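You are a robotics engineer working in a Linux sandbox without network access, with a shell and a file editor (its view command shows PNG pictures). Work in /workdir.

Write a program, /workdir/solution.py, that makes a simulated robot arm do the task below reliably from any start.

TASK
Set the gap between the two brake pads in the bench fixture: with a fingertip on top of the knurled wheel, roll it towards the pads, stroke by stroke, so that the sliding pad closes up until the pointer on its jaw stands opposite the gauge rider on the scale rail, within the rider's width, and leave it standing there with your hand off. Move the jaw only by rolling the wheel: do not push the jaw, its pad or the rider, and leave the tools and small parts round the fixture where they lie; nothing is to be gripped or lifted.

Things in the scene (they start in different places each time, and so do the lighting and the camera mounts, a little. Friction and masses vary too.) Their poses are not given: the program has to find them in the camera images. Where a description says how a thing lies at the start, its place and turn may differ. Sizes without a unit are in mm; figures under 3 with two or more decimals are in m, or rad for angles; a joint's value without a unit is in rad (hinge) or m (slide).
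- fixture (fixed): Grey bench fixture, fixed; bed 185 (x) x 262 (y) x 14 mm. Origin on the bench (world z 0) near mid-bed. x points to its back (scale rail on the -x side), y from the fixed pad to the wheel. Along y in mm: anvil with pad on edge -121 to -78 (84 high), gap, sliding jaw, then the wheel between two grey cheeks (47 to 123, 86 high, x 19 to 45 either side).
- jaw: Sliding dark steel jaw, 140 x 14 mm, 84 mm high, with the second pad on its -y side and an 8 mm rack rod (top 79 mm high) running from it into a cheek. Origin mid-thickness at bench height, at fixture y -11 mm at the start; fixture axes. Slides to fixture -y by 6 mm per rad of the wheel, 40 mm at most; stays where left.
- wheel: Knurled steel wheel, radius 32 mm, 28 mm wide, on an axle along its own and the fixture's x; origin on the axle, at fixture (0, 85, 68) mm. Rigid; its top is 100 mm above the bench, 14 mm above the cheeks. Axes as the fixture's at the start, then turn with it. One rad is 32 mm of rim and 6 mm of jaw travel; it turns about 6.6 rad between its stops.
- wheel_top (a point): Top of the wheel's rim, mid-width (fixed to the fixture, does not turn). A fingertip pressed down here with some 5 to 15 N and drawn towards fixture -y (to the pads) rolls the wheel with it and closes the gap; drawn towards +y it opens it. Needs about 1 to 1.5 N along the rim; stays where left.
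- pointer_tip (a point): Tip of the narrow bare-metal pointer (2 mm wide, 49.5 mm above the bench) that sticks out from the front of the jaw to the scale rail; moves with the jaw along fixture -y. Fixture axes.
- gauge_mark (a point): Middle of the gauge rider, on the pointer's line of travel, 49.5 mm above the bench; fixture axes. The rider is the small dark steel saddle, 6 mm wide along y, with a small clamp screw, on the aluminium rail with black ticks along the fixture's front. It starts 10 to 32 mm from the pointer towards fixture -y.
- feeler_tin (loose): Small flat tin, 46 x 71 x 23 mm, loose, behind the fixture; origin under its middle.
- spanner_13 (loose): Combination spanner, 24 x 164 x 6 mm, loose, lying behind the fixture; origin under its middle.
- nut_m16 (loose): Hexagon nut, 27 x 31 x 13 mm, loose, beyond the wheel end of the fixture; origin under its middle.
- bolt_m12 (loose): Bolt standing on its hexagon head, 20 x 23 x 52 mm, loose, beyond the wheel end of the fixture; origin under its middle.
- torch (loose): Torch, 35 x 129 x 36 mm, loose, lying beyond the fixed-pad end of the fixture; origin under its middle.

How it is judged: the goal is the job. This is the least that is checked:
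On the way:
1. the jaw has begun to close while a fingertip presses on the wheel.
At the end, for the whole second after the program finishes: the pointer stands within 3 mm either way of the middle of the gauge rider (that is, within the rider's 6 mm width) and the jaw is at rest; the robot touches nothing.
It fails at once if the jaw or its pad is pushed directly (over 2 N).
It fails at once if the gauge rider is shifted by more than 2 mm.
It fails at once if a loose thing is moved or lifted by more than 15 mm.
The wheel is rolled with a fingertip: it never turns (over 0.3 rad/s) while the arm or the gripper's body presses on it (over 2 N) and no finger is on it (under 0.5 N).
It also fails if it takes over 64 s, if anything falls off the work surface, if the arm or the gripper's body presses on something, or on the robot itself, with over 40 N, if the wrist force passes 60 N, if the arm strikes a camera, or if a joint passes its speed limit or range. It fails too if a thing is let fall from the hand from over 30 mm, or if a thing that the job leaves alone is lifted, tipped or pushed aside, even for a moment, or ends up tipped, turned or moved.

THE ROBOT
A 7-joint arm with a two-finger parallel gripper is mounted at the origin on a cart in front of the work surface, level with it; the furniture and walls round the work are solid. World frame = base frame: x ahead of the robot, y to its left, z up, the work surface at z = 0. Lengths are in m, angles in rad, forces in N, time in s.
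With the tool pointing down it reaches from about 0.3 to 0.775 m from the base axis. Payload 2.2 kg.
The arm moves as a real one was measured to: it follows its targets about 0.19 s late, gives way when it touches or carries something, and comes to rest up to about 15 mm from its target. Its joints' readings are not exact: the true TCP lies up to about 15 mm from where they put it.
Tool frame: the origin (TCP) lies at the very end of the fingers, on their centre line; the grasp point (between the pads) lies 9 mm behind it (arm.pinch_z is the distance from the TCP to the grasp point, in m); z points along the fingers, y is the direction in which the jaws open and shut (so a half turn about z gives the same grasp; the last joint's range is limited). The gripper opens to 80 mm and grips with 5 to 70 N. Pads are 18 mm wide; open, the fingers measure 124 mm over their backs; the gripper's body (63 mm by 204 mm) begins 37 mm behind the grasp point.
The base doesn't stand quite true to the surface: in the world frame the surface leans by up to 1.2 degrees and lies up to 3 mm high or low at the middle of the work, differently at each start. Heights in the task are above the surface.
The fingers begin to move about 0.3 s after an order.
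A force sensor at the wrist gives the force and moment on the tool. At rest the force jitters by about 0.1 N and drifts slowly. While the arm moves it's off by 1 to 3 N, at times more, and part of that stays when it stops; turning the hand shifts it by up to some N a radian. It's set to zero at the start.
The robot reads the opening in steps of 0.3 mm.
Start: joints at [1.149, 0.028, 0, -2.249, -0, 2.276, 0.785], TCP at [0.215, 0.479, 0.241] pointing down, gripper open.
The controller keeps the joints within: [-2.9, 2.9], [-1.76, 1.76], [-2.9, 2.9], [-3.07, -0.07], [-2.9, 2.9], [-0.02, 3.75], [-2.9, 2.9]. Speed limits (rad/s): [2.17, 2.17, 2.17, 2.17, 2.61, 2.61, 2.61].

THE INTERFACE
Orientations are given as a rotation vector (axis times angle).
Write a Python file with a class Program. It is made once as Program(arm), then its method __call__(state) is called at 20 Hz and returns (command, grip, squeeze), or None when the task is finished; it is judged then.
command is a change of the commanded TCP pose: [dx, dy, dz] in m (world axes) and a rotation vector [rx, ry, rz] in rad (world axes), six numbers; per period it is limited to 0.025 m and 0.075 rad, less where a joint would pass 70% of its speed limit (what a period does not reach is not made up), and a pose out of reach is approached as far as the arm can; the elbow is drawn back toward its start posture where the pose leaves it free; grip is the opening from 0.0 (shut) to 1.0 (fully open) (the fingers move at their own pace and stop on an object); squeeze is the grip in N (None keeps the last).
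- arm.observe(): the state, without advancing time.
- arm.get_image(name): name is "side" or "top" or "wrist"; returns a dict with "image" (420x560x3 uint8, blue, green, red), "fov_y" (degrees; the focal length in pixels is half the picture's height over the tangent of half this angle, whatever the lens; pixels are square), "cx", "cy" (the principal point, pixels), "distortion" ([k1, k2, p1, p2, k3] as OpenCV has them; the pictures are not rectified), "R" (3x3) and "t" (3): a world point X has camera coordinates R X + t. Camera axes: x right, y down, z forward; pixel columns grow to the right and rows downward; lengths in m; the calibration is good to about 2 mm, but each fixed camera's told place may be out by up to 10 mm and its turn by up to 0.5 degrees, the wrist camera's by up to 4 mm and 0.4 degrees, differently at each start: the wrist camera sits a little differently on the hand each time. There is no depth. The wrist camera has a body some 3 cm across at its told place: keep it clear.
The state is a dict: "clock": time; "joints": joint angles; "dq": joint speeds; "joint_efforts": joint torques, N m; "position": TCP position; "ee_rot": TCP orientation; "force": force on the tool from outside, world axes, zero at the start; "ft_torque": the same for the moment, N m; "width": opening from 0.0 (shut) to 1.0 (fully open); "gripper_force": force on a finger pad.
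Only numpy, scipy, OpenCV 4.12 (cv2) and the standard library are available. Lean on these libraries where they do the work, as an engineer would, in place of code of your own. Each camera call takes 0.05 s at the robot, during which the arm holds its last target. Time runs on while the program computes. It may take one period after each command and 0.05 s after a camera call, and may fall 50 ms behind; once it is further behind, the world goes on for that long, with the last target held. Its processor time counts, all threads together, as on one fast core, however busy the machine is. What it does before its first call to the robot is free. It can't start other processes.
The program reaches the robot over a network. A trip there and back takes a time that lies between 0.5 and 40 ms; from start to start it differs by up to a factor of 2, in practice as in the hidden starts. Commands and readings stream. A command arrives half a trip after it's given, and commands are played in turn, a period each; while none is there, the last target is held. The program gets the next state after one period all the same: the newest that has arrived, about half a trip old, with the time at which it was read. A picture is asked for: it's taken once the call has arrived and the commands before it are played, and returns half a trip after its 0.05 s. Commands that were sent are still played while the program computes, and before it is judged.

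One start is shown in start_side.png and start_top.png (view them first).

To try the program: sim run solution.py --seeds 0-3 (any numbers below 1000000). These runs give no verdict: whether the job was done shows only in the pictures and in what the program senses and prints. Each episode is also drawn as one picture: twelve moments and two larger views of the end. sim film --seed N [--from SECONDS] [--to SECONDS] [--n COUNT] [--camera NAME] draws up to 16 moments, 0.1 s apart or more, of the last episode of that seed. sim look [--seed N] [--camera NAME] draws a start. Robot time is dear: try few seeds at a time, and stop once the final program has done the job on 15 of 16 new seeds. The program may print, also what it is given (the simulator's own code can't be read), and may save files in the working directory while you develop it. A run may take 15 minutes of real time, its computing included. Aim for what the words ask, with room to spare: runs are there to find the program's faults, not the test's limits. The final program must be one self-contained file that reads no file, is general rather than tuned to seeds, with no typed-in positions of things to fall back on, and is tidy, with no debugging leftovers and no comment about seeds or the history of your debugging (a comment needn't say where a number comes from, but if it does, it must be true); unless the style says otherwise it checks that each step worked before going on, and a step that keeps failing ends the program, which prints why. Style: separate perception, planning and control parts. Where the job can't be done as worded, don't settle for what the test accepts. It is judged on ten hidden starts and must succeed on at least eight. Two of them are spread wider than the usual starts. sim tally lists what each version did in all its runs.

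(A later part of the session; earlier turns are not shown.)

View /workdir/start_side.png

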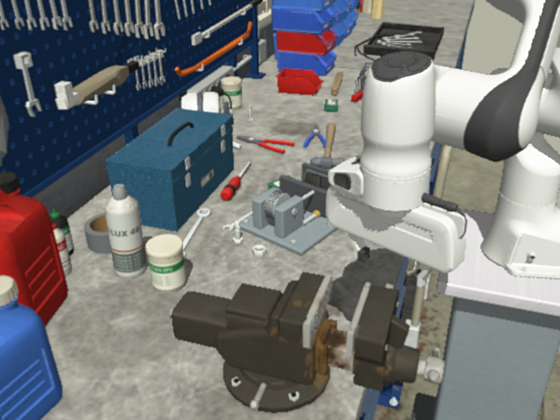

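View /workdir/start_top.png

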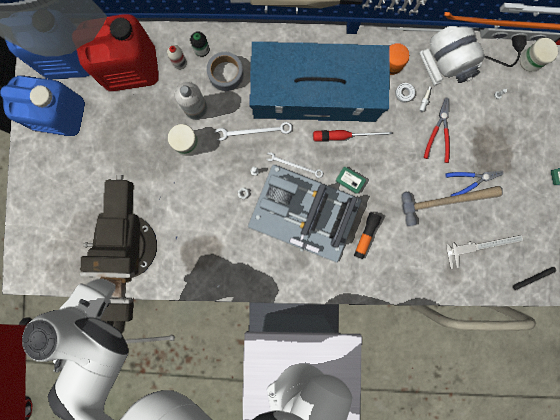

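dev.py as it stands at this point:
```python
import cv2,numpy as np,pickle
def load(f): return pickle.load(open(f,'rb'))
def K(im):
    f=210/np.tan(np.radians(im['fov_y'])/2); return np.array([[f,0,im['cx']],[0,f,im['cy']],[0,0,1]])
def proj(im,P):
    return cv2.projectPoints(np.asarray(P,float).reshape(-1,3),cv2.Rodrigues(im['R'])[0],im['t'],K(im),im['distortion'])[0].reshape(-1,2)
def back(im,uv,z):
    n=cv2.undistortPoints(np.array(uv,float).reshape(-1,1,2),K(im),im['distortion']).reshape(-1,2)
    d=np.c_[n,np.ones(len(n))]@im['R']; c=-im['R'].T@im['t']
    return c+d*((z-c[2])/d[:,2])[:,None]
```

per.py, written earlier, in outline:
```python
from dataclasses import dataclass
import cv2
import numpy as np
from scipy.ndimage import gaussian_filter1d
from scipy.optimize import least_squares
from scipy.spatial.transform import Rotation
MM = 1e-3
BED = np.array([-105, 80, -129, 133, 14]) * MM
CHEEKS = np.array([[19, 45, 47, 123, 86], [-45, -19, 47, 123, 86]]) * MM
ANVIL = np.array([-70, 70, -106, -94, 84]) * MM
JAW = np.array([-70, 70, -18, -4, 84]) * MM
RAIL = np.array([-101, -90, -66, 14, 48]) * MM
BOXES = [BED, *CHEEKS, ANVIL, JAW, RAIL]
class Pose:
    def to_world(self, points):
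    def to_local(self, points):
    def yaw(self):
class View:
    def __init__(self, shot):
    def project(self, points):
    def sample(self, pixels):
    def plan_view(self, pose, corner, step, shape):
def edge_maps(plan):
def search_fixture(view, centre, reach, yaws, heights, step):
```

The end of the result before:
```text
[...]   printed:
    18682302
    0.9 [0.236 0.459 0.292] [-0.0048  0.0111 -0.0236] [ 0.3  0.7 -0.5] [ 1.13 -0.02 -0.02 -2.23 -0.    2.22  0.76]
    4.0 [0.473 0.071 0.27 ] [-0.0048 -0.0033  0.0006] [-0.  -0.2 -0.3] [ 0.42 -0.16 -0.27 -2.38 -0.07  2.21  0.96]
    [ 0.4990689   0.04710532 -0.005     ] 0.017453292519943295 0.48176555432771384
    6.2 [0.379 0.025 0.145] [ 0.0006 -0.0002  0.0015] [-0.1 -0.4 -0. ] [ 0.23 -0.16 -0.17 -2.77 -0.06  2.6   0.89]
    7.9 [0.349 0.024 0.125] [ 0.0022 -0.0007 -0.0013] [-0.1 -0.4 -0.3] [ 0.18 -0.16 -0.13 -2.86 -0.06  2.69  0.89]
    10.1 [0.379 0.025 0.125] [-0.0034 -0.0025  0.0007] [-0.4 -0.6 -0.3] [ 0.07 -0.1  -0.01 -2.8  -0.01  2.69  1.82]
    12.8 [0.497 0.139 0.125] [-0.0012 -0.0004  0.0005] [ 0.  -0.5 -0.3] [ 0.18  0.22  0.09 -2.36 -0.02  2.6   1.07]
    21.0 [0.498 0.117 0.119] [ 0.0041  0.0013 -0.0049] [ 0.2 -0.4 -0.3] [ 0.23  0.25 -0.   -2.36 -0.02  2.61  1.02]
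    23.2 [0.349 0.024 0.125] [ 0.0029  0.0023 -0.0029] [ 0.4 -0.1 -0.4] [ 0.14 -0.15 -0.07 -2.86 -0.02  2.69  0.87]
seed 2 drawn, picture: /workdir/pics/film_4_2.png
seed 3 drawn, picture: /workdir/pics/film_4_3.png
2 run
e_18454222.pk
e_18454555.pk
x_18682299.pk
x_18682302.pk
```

```bash
cd /workdir; cat > t2.py <<'E'
from dev import *; from per import *; import glob
for n,f in enumerate(sorted(glob.glob('data/x_*'))):
    L,tr,(o,yaw)=load(f); F=Pose(o,Rotation.from_euler('z',yaw))
    ims=[l[1]['image'] for l in L[1:]]
    cv2.imwrite(f'm{n}.png',np.vstack([np.hstack(ims[i:i+3]) for i in (0,3,6)]))
    if n==0:
      for st,p in tr[::2]:
        if 12.6<st['clock']<21: print(round(st['clock'],2),(F.to_local(p)*1e3).round(1),(F.to_local(st['position'])*1e3).round(1),F.rot.apply(st['force'],inverse=True).round(1),F.rot.apply(st['ft_torque'],inverse=True).round(2))
E
python3 t2.py
```

View /workdir/m0.png

View /workdir/m1.png

```text
12.68 [  0.  92. 130.] [ -1.1  90.8 130.4] [-0.3 -0.5  0. ] [-0.01  0.   -0.01]
12.78 [  0.  92. 130.] [ -1.1  90.8 130.4] [-0.2 -0.3 -0.1] [-0.    0.    0.01]
12.95 [  0.  92. 129.] [ -1.1  90.8 130.4] [-0.1 -0.6  0.1] [-0.01 -0.    0.01]
13.05 [  0.  92. 128.] [ -1.1  90.8 130.4] [-0.2 -0.3  0. ] [ 0. -0. -0.]
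13.15 [  0.  92. 127.] [ -1.2  90.8 130.1] [-0.1 -0.5  0.2] [-0.01 -0.   -0.01]
13.25 [  0.  92. 126.] [ -1.5  90.7 129.4] [-0.6 -0.3  0.4] [ 0.01 -0.   -0.  ]
13.35 [  0.  92. 125.] [ -1.8  90.5 128.4] [-0.3 -0.6 -0.3] [-0.  0.  0.]
13.45 [  0.  92. 124.] [ -2.1  90.3 127.4] [-0.6 -0.7  0. ] [ 0. -0. -0.]
13.55 [  0.  92. 123.] [ -2.3  90.1 126.4] [-0.5 -0.5 -0.1] [ 0.01 -0.01  0.  ]
13.65 [  0.  92. 122.] [ -2.4  89.9 125.5] [-0.2 -0.3  0.1] [ 0.01 -0.01 -0.  ]
13.75 [  0.  92. 121.] [ -2.5  89.7 124.6] [-0.2 -0.3  0. ] [ 0.01 -0.01 -0.  ]
13.85 [  0.  92. 120.] [ -2.7  89.6 123.7] [-0.1 -0.6 -0.1] [ 0.01 -0.01  0.  ]
13.95 [  0.  92. 119.] [ -2.8  89.4 122.8] [-0.2 -0.3 -0.2] [ 0.02 -0.01 -0.  ]
14.05 [  0.  92. 118.] [ -2.9  89.3 121.9] [-0.  -0.2  0.1] [ 0.02 -0.03 -0.  ]
14.15 [  0.  92. 117.] [ -3.   89.1 121. ] [-0.1 -0.2  0. ] [ 0.02 -0.01 -0.  ]
14.25 [  0.  92. 116.] [ -3.1  89.  120.1] [-0.1 -0.2 -0. ] [ 0.02 -0.01  0.  ]
14.35 [  0.  92. 115.] [ -3.3  88.8 119.2] [-0.3 -0.3  0. ] [ 0.02 -0.02 -0.  ]
14.45 [  0.  92. 114.] [ -3.4  88.7 118.3] [-0.1 -0.2  0. ] [ 0.02 -0.02 -0.01]
14.55 [  0.  92. 113.] [ -3.5  88.5 117.4] [-0.4 -0.3 -0.2] [ 0.02 -0.02 -0.01]
14.65 [  0.  92. 112.] [ -3.6  88.4 116.5] [-0.1 -0.2  0.2] [ 0.01 -0.02  0.  ]
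14.75 [  0.  92. 111.] [ -3.8  88.3 115.6] [ 0.1 -0.3  0.1] [ 0.03 -0.03 -0.  ]
14.85 [  0.  92. 110.] [ -3.9  88.1 114.7] [-0.3 -0.3 -0.1] [ 0.02 -0.03 -0.  ]
14.95 [  0.  92. 109.] [ -4.   88.  113.8] [-0.4 -0.3  0.1] [ 0.03 -0.03 -0.  ]
15.05 [  0.  92. 108.] [ -4.1  87.9 112.9] [-0.3 -0.2  0.2] [ 0.03 -0.03 -0.01]
15.15 [  0.  92. 107.] [ -4.2  87.8 112. ] [-0.6 -0.2  0.3] [ 0.03 -0.03  0.  ]
15.25 [  0.  92. 106.] [ -4.2  87.7 111. ] [-0.5 -0.3 -0.1] [ 0.03 -0.03 -0.01]
15.35 [  0.  92. 105.] [ -4.2  87.7 110. ] [-0.7 -0.2 -0.1] [ 0.03 -0.03 -0.  ]
15.45 [  0.  92. 104.] [ -4.2  87.7 109.1] [-0.9 -0.7  3.5] [-0.02  0.13 -0.  ]
15.55 [  0.  92. 103.] [ -4.1  87.7 109. ] [-2.6 -1.6  4. ] [-0.27  0.5   0.02]
15.65 [  0.  92. 102.] [ -4.1  87.7 109. ] [-2.7 -1.6  4.1] [-0.27  0.49  0.02]
15.75 [  0.  92. 101.] [ -4.1  87.7 109. ] [-3.  -1.7  4.4] [-0.27  0.51  0.02]
15.85 [  0.  92. 100.] [ -4.1  87.7 109. ] [-2.9 -1.8  4.7] [-0.27  0.51  0.01]
15.95 [ 0. 92. 99.] [ -4.1  87.7 109. ] [-2.8 -1.8  4.8] [-0.27  0.52  0.02]
16.05 [ 0. 92. 98.] [ -4.1  87.7 109. ] [-3.  -1.7  5.3] [-0.26  0.53  0.01]
16.15 [ 0. 92. 97.] [ -4.1  87.7 109. ] [-2.9 -1.7  5.8] [-0.27  0.55  0.02]
16.25 [ 0.  92.  96.5] [ -4.1  87.7 109. ] [-3.2 -1.7  6.4] [-0.28  0.58  0.02]
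16.35 [ 0.  92.  96.5] [ -4.1  87.7 108.9] [-3.1 -1.8  6.9] [-0.29  0.63  0.02]
16.45 [ 0.  92.  96.5] [ -4.1  87.7 108.9] [-3.3 -2.   6.9] [-0.29  0.63  0.02]
16.55 [ 0.  92.  96.5] [ -4.1  87.7 108.9] [-3.1 -1.9  7.1] [-0.31  0.64  0.02]
16.65 [ 0.  92.  96.5] [ -4.1  87.7 108.9] [-3.4 -1.9  7.2] [-0.29  0.64  0.02]
16.83 [ 0.  91.4 96.5] [ -4.1  87.7 108.9] [-3.2 -1.9  7.3] [-0.31  0.67  0.02]
16.93 [ 0.  90.2 96.5] [ -4.1  87.7 108.9] [-3.6 -1.9  7.3] [-0.26  0.68  0.01]
17.03 [ 0.  89.  96.5] [ -4.1  87.7 108.9] [-3.6 -1.5  6.9] [-0.17  0.74  0.02]
17.13 [ 0.  87.8 96.5] [ -4.1  87.6 108.9] [-3.9 -1.   7. ] [-0.09  0.78  0.03]
17.23 [ 0.  86.6 96.5] [ -4.   87.6 108.9] [-4.2 -0.6  7.1] [0.   0.83 0.02]
17.33 [ 0.  85.4 96.5] [ -4.   87.6 108.9] [-4.6 -0.1  6.9] [0.09 0.87 0.02]
17.43 [ 0.  84.2 96.5] [ -4.   87.5 108.9] [-4.6  0.   7. ] [0.17 0.91 0.02]
17.53 [ 0.  83.  96.5] [ -4.   87.5 108.9] [-4.7  0.5  6.7] [0.25 0.95 0.02]
17.63 [ 0.  81.8 96.5] [ -4.   87.5 108.9] [-5.2  0.6  7.7] [0.31 1.05 0.03]
17.73 [ 0.  80.6 96.5] [ -3.9  87.4 108.9] [-5.7  0.8  8.6] [0.34 1.16 0.03]
17.83 [ 0.  79.4 96.5] [ -3.9  87.3 108.8] [-6.3  0.9  9.8] [0.34 1.31 0.03]
17.93 [ 0.  78.2 96.5] [ -3.9  87.2 108.8] [-7.1  0.7 11. ] [0.35 1.46 0.04]
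18.03 [ 0.  77.  96.5] [ -3.9  86.9 108.8] [-6.9  0.7 11.1] [0.36 1.45 0.04]
18.13 [ 0.  75.8 96.5] [ -3.9  86.1 108.8] [-6.9  1.  10.9] [0.36 1.44 0.04]
18.23 [ 0.  74.6 96.5] [ -3.9  85.  108.8] [-6.7  0.9 11.1] [0.35 1.44 0.05]
18.33 [ 0.  73.4 96.5] [ -3.9  83.8 108.7] [-6.9  0.8 10.8] [0.32 1.43 0.06]
18.43 [ 0.  72.2 96.5] [ -3.9  82.4 108.7] [-6.8  0.5 11.1] [0.27 1.42 0.06]
18.53 [ 0.  71.  96.5] [ -3.9  80.8 108.5] [-6.8  0.1 10.3] [0.19 1.4  0.06]
18.63 [ 0.  70.4 96.5] [ -3.3  79.4 108.9] [-5.   1.1  7.2] [0.37 1.08 0.06]
18.73 [ 0.  70.4 96.5] [ -3.3  77.8 108.6] [-6.1 -0.1 10.6] [0.18 1.34 0.07]
18.83 [ 0.  70.4 96.5] [ -3.3  76.8 108.5] [-5.9 -0.5 10.6] [0.11 1.31 0.07]
18.93 [ 0.  70.4 96.5] [ -3.3  76.2 108.4] [-6.1 -0.7 10.7] [0.05 1.34 0.07]
19.03 [ 0.  70.4 96.5] [ -3.3  75.7 108.3] [-6.4 -0.8 10.7] [0.01 1.34 0.07]
19.21 [ 0.  70.4 96.7] [ -3.3  75.3 108.3] [-6.5 -0.8 10.7] [-0.01  1.34  0.07]
19.31 [ 0.  70.4 98.3] [ -3.3  75.1 108.2] [-6.3 -0.9 10.5] [-0.02  1.34  0.07]
19.41 [  0.   70.4 101.2] [ -3.3  75.1 108.3] [-6.2 -0.9  9.4] [0.01 1.29 0.07]
19.51 [  0.   70.4 105. ] [ -3.3  75.1 108.3] [-5.8 -0.5  8. ] [0.03 1.21 0.06]
19.61 [  0.   70.4 109.3] [ -3.3  75.1 108.5] [-5.4 -0.4  5.8] [0.06 1.11 0.06]
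19.71 [  0.   70.4 113.7] [ -3.2  75.1 108.6] [-3.7 -0.1  3.2] [0.1  0.71 0.03]
19.81 [  0.   70.4 118. ] [ -2.4  73.9 108.8] [-0.6  0.1 -0.2] [ 0.06 -0.01 -0.01]
19.91 [  0.   70.4 121.8] [ -0.8  71.9 109.6] [-0.5 -0.5 -0.7] [ 0.02 -0.03 -0.  ]
20.01 [  0.   70.4 124.7] [  0.8  71.  111.9] [-0.3 -0.9 -0.4] [ 0.02 -0.02 -0.  ]
20.11 [  0.   70.4 126.3] [  2.2  71.4 115.4] [-0.4 -0.4 -0.3] [ 0.04 -0.01 -0.01]
20.21 [  0.   70.4 126.5] [  3.4  72.1 118.7] [-0.5 -0.1 -0.1] [ 0.04 -0.01 -0.01]
20.31 [  0.   70.4 126.5] [  4.2  72.5 121. ] [-0.2 -0.4  0.3] [ 0.03 -0.   -0.01]
20.41 [  0.   70.4 126.5] [  4.5  72.7 121.9] [-0.1 -0.4 -0.2] [ 0.03 -0.   -0.  ]
20.51 [  0.   70.4 126.5] [  4.5  72.7 122. ] [-0.4 -0.4 -0.3] [ 0.02  0.   -0.  ]
20.61 [  0.   70.4 126.5] [  4.5  72.7 122. ] [-0.2 -0.3 -0.1] [ 0.03  0.   -0.  ]
20.71 [  0.   70.4 126.5] [  4.5  72.7 122. ] [-0.2 -0.3 -0.3] [ 0.03  0.02 -0.01]
20.89 [ -0.5  70.1 126.5] [  4.5  72.7 122. ] [-0.4 -0.5 -0.1] [ 0.02 -0.   -0.01]
20.99 [ -4.2  67.9 126.6] [  4.5  72.7 122. ] [-0.4 -0.6 -0.4] [ 0.02  0.01 -0.  ]
```

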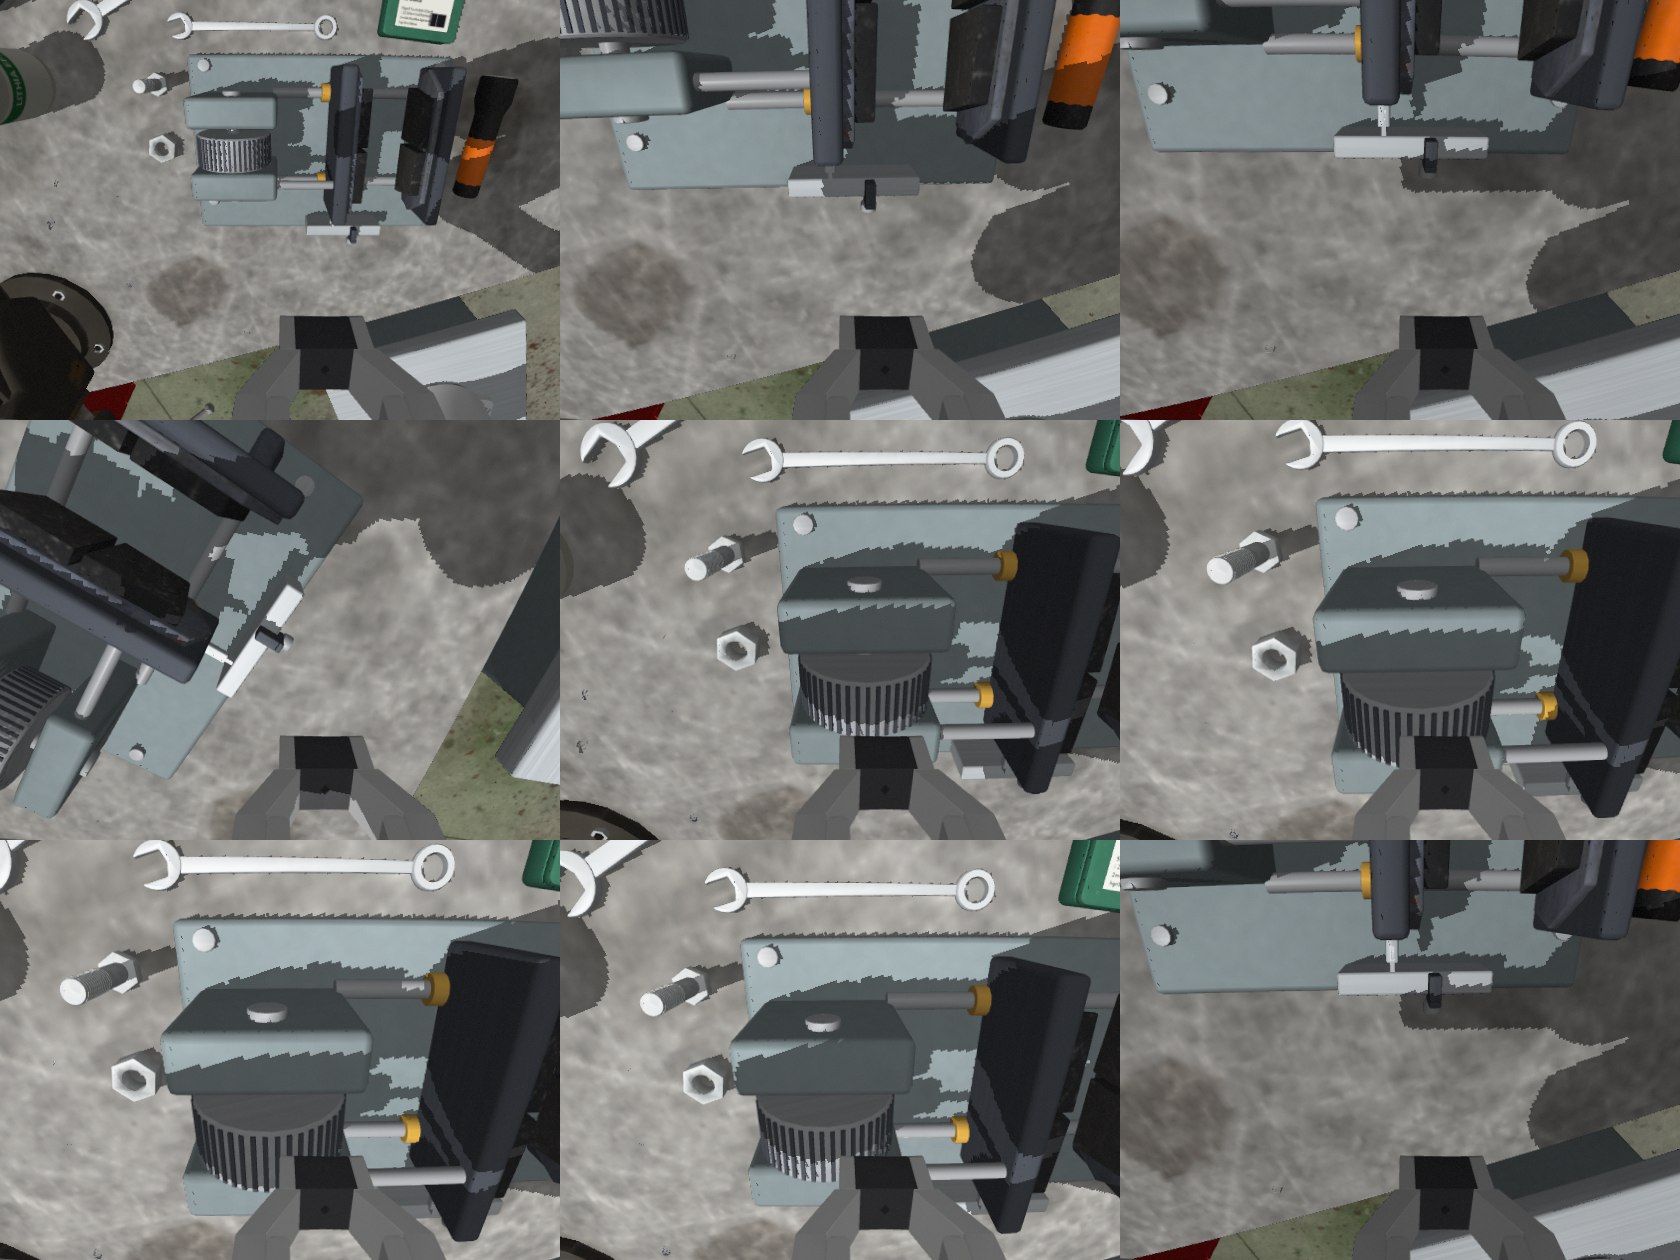

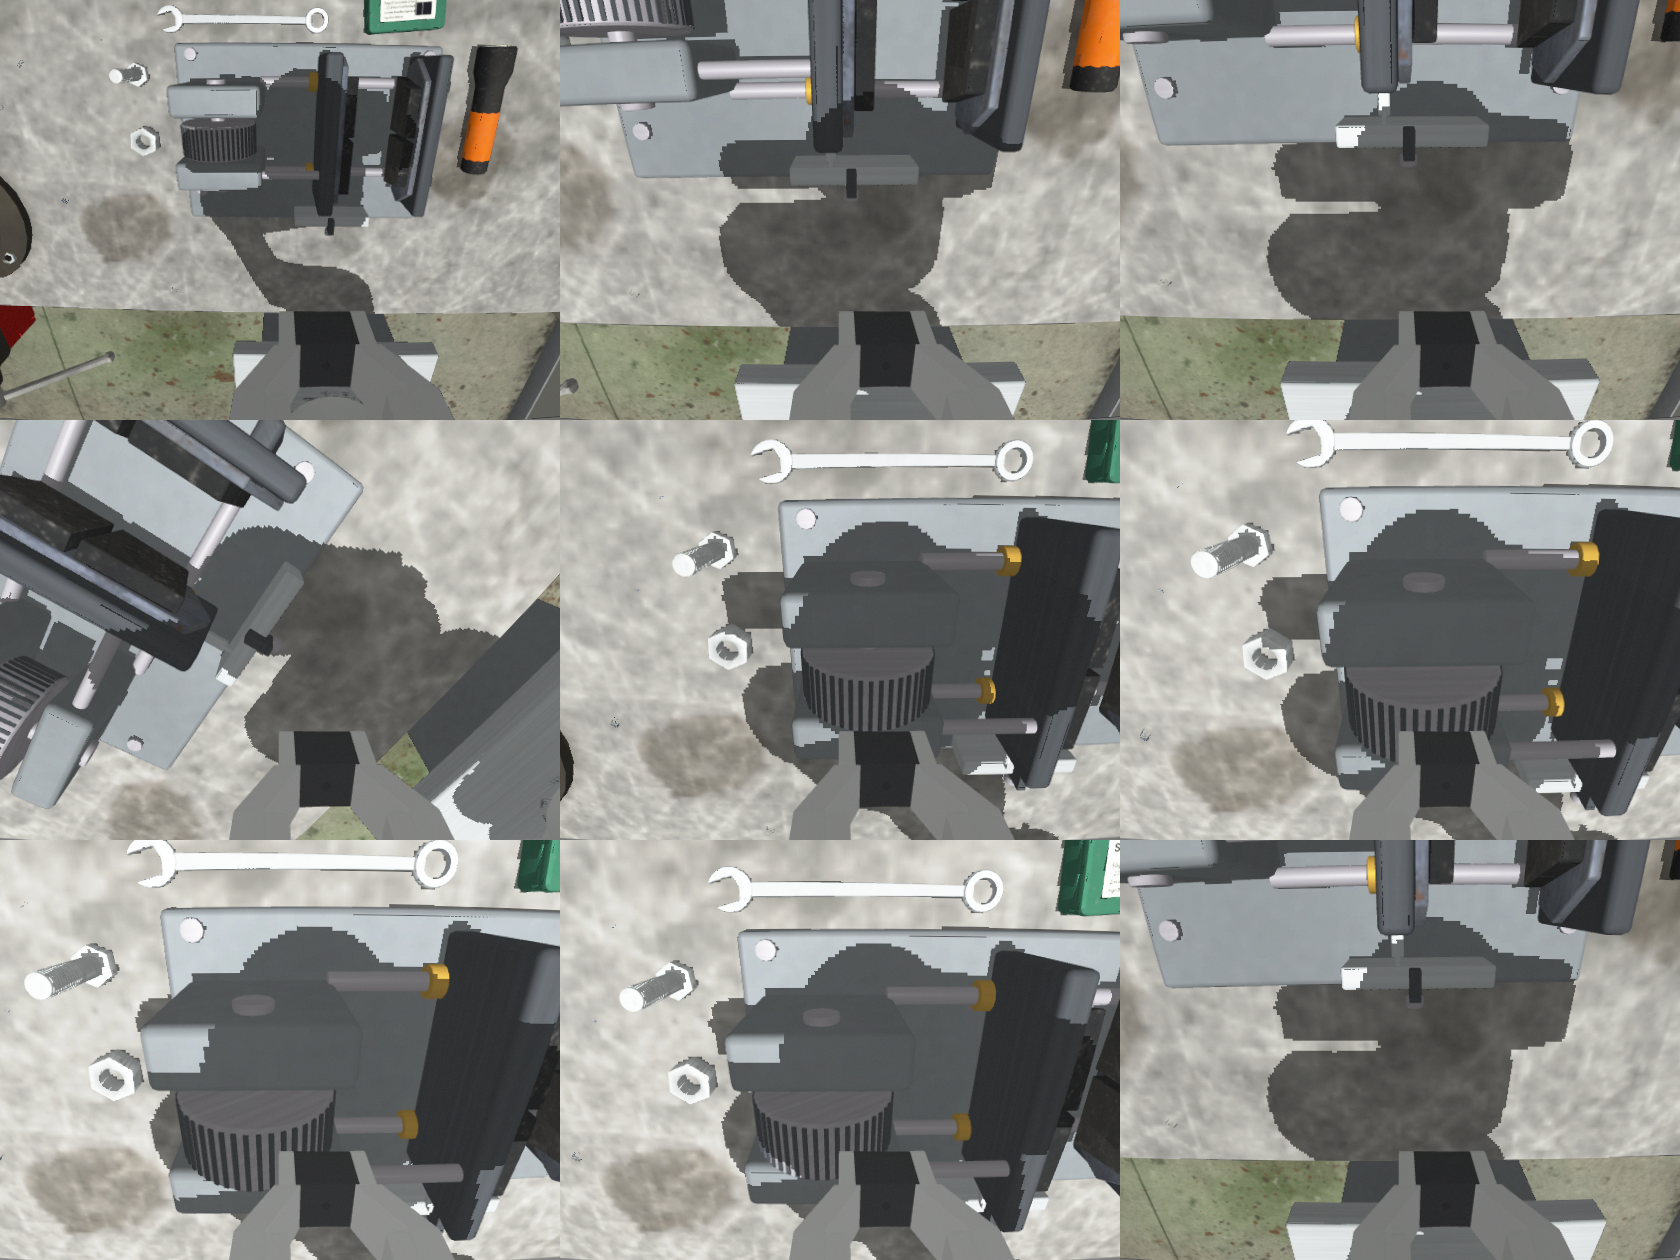

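```bash
cd /workdir; cat > t3.py <<'E'
from dev import *; from per import *; import glob
rows=[]
for n,f in enumerate(sorted(glob.glob('data/x_*'))):
    L,tr,(o,yaw)=load(f); F=Pose(o,Rotation.from_euler('z',yaw))
    r=[]
    for i in (3,9,4):
        v=View(L[i][1]); p=v.plan_view(F,[-.125,-.075,.055],.0002,(450,500))[::-1,::-1]
        r.append(((p-3.2)/2.4*255).clip(0,255).astype('u1'))
    rows.append(np.hstack(r))
cv2.imwrite('m.png',np.vstack(rows))
E
python3 t3.py
```

View /workdir/m.png

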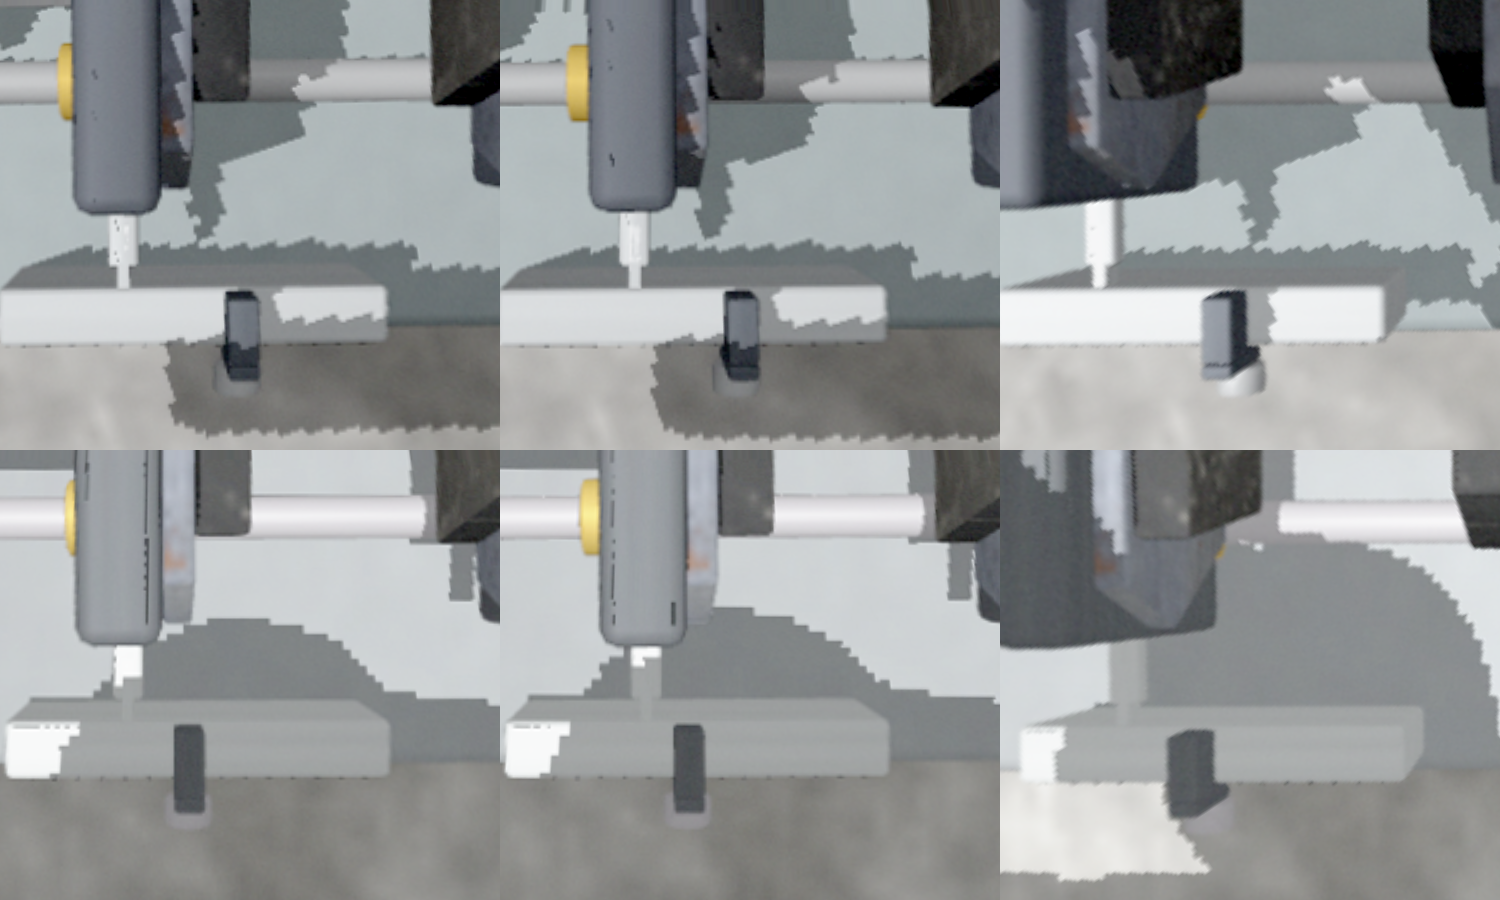

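```bash
cd /workdir; cat > per.py <<'E'
"""Set the brake pad gap by rolling the fixture's wheel with the shut fingertips.

The top camera finds the fixture and the wrist camera refines its pose. The hand then reads
pointer and rider from above the scale rail, rolls the wheel by the distance between them in
force-controlled strokes, and reads again, until the two stand opposite each other.
"""
from collections import deque
from dataclasses import dataclass

import cv2
import numpy as np
from scipy.ndimage import gaussian_filter1d
from scipy.spatial.transform import Rotation

MM = 1e-3
DEG = np.pi / 180

# The fixture in its own frame. A box is (x0, x1, y0, y1, top).
BED = np.array([-105, 80, -129, 133, 14]) * MM
CHEEKS = np.array([[19, 45, 47, 123, 86], [-45, -19, 47, 123, 86]]) * MM
ANVIL = np.array([-70, 70, -106, -94, 84]) * MM
JAW_AT_START = np.array([-70, 70, -18, -4, 84]) * MM
RAIL = np.array([-101, -90, -66, 14, 48]) * MM
WHEEL_TOP = np.array([0, 85, 100]) * MM
POINTER_START = -11 * MM
RIM_PER_JAW = 32 / 6


class Failure(Exception):
    """A step did not work; the text says why."""


@dataclass
class Pose:
    """A level frame in the world."""
    origin: np.ndarray
    yaw: float

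    @property
    def axes(self):
        return Rotation.from_euler("z", self.yaw).as_matrix()

    def to_world(self, point):
        return self.origin + self.axes @ point

    def to_local(self, point):
        return self.axes.T @ (point - self.origin)


# ---------------------------------------------------------------------------------------------
# Perception
# ---------------------------------------------------------------------------------------------

# Outlines to match, grouped by height. Those for the close views leave out the moving jaw.
WHOLE_FIXTURE = ([BED], [*CHEEKS, ANVIL, JAW_AT_START])
RAIL_SIDE = ([BED], [RAIL], [CHEEKS[1], ANVIL])
WHEEL_END = ([BED], [*CHEEKS])


class View:
    """An undistorted picture, in log brightness so that an edge counts the same in shadow."""

    def __init__(self, shot):
        image = shot["image"]
        focal = image.shape[0] / 2 / np.tan(shot["fov_y"] * DEG / 2)
        self.K = np.array([[focal, 0, shot["cx"]], [0, focal, shot["cy"]], [0, 0, 1]])
        self.R, self.t = np.asarray(shot["R"]), np.asarray(shot["t"])
        maps = cv2.initUndistortRectifyMap(self.K, np.asarray(shot["distortion"]), None, self.K,
                                           image.shape[1::-1], cv2.CV_32FC1)
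        self.image = cv2.remap(np.log(image.astype(np.float32) + 8), *maps, cv2.INTER_LINEAR,
                               borderMode=cv2.BORDER_REPLICATE)

    def plan(self, frame, corner, step, shape):
        """The picture laid on a level plane: rows count along the frame's x, columns along y.

        What lies outside the picture is NaN.
        """
        axes = self.R @ frame.axes * step
        origin = self.R @ frame.to_world(corner) + self.t
        homography = self.K @ np.column_stack([axes[:, 1], axes[:, 0], origin])
        return cv2.warpPerspective(self.image, homography, (int(shape[1]), int(shape[0])),
                                   flags=cv2.INTER_LINEAR | cv2.WARP_INVERSE_MAP,
                                   borderValue=(np.nan,) * 3)


def edge_direction(plan):
    """Near +1 on an edge that runs along x, near -1 on one along y, near 0 elsewhere."""
    across_x, across_y = (
        cv2.transform(np.abs(cv2.Sobel(plan, cv2.CV_32F, *order, scale=1 / 8)),
                      np.full((1, 3), 1 / 3)) for order in ((0, 1), (1, 0)))
    return cv2.patchNaNs((across_y - across_x) / (across_x + across_y + 0.04), 0)


def outline_scores(view, frame, outlines, step, n):
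    """Mean edge strength along the outlines for each shift of `frame` by up to n steps."""
    def shifted(sums, i, j):
        return sums[i:i + 2 * n + 1, j:j + 2 * n + 1]

    score, length = 0, 0
    for boxes in outlines:
        cells = np.round(np.array(boxes)[:, :4] / step).astype(int)
        low = cells[:, [0, 2]].min(axis=0) - 1
        cells -= np.repeat(low, 2)
        shape = cells[:, [1, 3]].max(axis=0) + 2 * n + 2
        edges = edge_direction(view.plan(frame, [*(low - n) * step, boxes[0][4]], step, shape))
        along_x, along_y = edges.cumsum(axis=0), -edges.cumsum(axis=1)
        for x0, x1, y0, y1 in cells:
            score += sum(shifted(along_x, x1, y) - shifted(along_x, x0, y) for y in (y0, y1))
            score += sum(shifted(along_y, x, y1) - shifted(along_y, x, y0) for x in (x0, x1))
            length += 2 * (x1 - x0 + y1 - y0)
    return score / length


def match_fixture(view, guess, outlines, step, reach, turns, lifts):
    """The pose near `guess` at which the outlines lie best on edges, and its score."""
    n = round(reach / step)
    best_pose, best_score = guess, -np.inf
    for turn in turns:
        for lift in lifts:
            frame = Pose(guess.origin + [0, 0, lift], guess.yaw + turn)
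            _, score, _, (j, i) = cv2.minMaxLoc(outline_scores(view, frame, outlines, step, n))
            if score > best_score:
                best_pose = Pose(frame.to_world([(i - n) * step, (j - n) * step, 0]), frame.yaw)
                best_score = score
    return best_pose, best_score


def spread(limit, step):
    return np.arange(-limit, limit + step / 2, step)


def find_on_bench(view):
    """Search the part of the bench that the arm can reach."""
    workspace = Pose(np.array([0.53, 0, 0]), 0)
    return match_fixture(view, workspace, WHOLE_FIXTURE, 3 * MM, 0.24,
                         spread(70 * DEG, 2.5 * DEG), [0])


def refine_from_above(view, guess):
    return match_fixture(view, guess, WHOLE_FIXTURE, 2 * MM, 60 * MM,
                         spread(4 * DEG, DEG), spread(25 * MM, 5 * MM))


def refine_close_up(view, guess, outlines):
    return match_fixture(view, guess, outlines, 1 * MM, 14 * MM,
                         spread(DEG, DEG), spread(15 * MM, 3 * MM))
E
cat > t3.py <<'E'
from dev import *; from per import *; import glob,time
def draw(v,p,boxes,s=2):
    o=cv2.resize((np.exp(v.image)-8).clip(0,255).astype('u1'),None,fx=s,fy=s,interpolation=cv2.INTER_CUBIC)
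    for x0,x1,y0,y1,z in boxes:
        q=np.array([v.K@(v.R@p.to_world(a)+v.t) for a in [[x0,y0,z],[x1,y0,z],[x1,y1,z],[x0,y1,z]]]); u=q[:,:2]/q[:,2:]
        cv2.polylines(o,[(((u+.5)*s-.5)*16).astype('i4')],True,(0,255,255),1,cv2.LINE_AA,4)
    return o
if __name__=='__main__':
 rows=[];r2=[]
 for n,f in enumerate(sorted(glob.glob('data/x_*'))):
    L,tr,(o,yaw)=load(f); F=Pose(o,yaw);print(F, refine_from_above(View(L[1][1]),F))
    r=[]
    for i,ol in ((2,RAIL_SIDE),(3,RAIL_SIDE),(9,RAIL_SIDE),(5,WHEEL_END),(6,WHEEL_END),(8,WHEEL_END)):
        v=View(L[i][1]);t=time.process_time(); P,s=refine_close_up(v,F,ol); print(i,F.to_local(P.origin).round(4),round(P.yaw-F.yaw,3),round(s,3),time.process_time()-t, 'tcp',P.to_local(L[i][2]['position']).round(4))
        if i in(3,5): r.append(draw(v,P,sum(map(list,ol),[]))[:700,100:1050])
        if i in (2,3,9):
          p=v.plan(P,[-.125,-.075,.0495],.0002,(450,500))[::-1,::-1]
          p=((p-3.2)/2.4*255).clip(0,255).astype('u1').copy(); p[24::50,::5]=(0,0,255);p[::5,24::50]=(0,0,255); r2.append(p)
    rows.append(np.hstack(r))
 cv2.imwrite('m.png',np.vstack(rows)); cv2.imwrite('m0.png',np.vstack([np.hstack(r2[:3]),np.hstack(r2[3:])]))
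E
python3 t3.py
```

View /workdir/m.png

View /workdir/m0.png

```text
Pose(origin=array([ 0.5094051 ,  0.04004151, -0.005     ]), yaw=np.float64(-0.3316125578789225)) (Pose(origin=array([ 0.5094051 ,  0.04004151, -0.005     ]), yaw=np.float64(-0.3316125578789225)), 0.4520307038959704)
2 [-0.003  0.013  0.003] 0.0 0.233 0.24228850899999999 tcp [-0.1137 -0.0319  0.1436]
3 [-0.003  0.013  0.006] 0.0 0.198 0.2904713379999999 tcp [-0.1429 -0.0337  0.1204]
9 [-0.003  0.013  0.006] 0.0 0.193 0.2842670930000004 tcp [-0.1453 -0.0304  0.1209]
5 [-0.0021  0.008   0.006 ] 0.017 0.204 0.14462582499999987 tcp [0.0025 0.0828 0.1244]
6 [-0.0021  0.008   0.006 ] 0.017 0.227 0.1532692240000002 tcp [-0.0006  0.0798  0.1029]
8 [-0.0021  0.007   0.006 ] 0.017 0.243 0.13488267600000015 tcp [0.0078 0.0656 0.116 ]
Pose(origin=array([ 0.4990689 ,  0.04710532, -0.005     ]), yaw=np.float64(0.017453292519943295)) (Pose(origin=array([ 0.4990689 ,  0.04710532, -0.005     ]), yaw=np.float64(0.01745329251994328)), 0.4807127621299342)
2 [0.    0.009 0.003] 0.0 0.241 0.25290778499999966 tcp [-0.1194 -0.0292  0.1485]
3 [-0.001  0.012  0.003] 0.0 0.173 0.23220168099999983 tcp [-0.1468 -0.0327  0.1257]
9 [0.    0.012 0.003] 0.0 0.169 0.22727268600000006 tcp [-0.1471 -0.0298  0.1241]
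5 [ 0.001  0.011 -0.015] 0.0 0.17 0.13130765499999963 tcp [-0.0022  0.0806  0.1455]
6 [0.0009 0.007  0.003 ] 0.017 0.176 0.13277107600000004 tcp [-0.0041  0.0823  0.1035]
8 [0.0009 0.006  0.006 ] 0.017 0.184 0.1260814469999998 tcp [0.0044 0.0655 0.1136]
/workdir/t3.py:18: RuntimeWarning: invalid value encountered in cast
  p=((p-3.2)/2.4*255).clip(0,255).astype('u1').copy(); p[24::50,::5]=(0,0,255);p[::5,24::50]=(0,0,255); r2.append(p)
```

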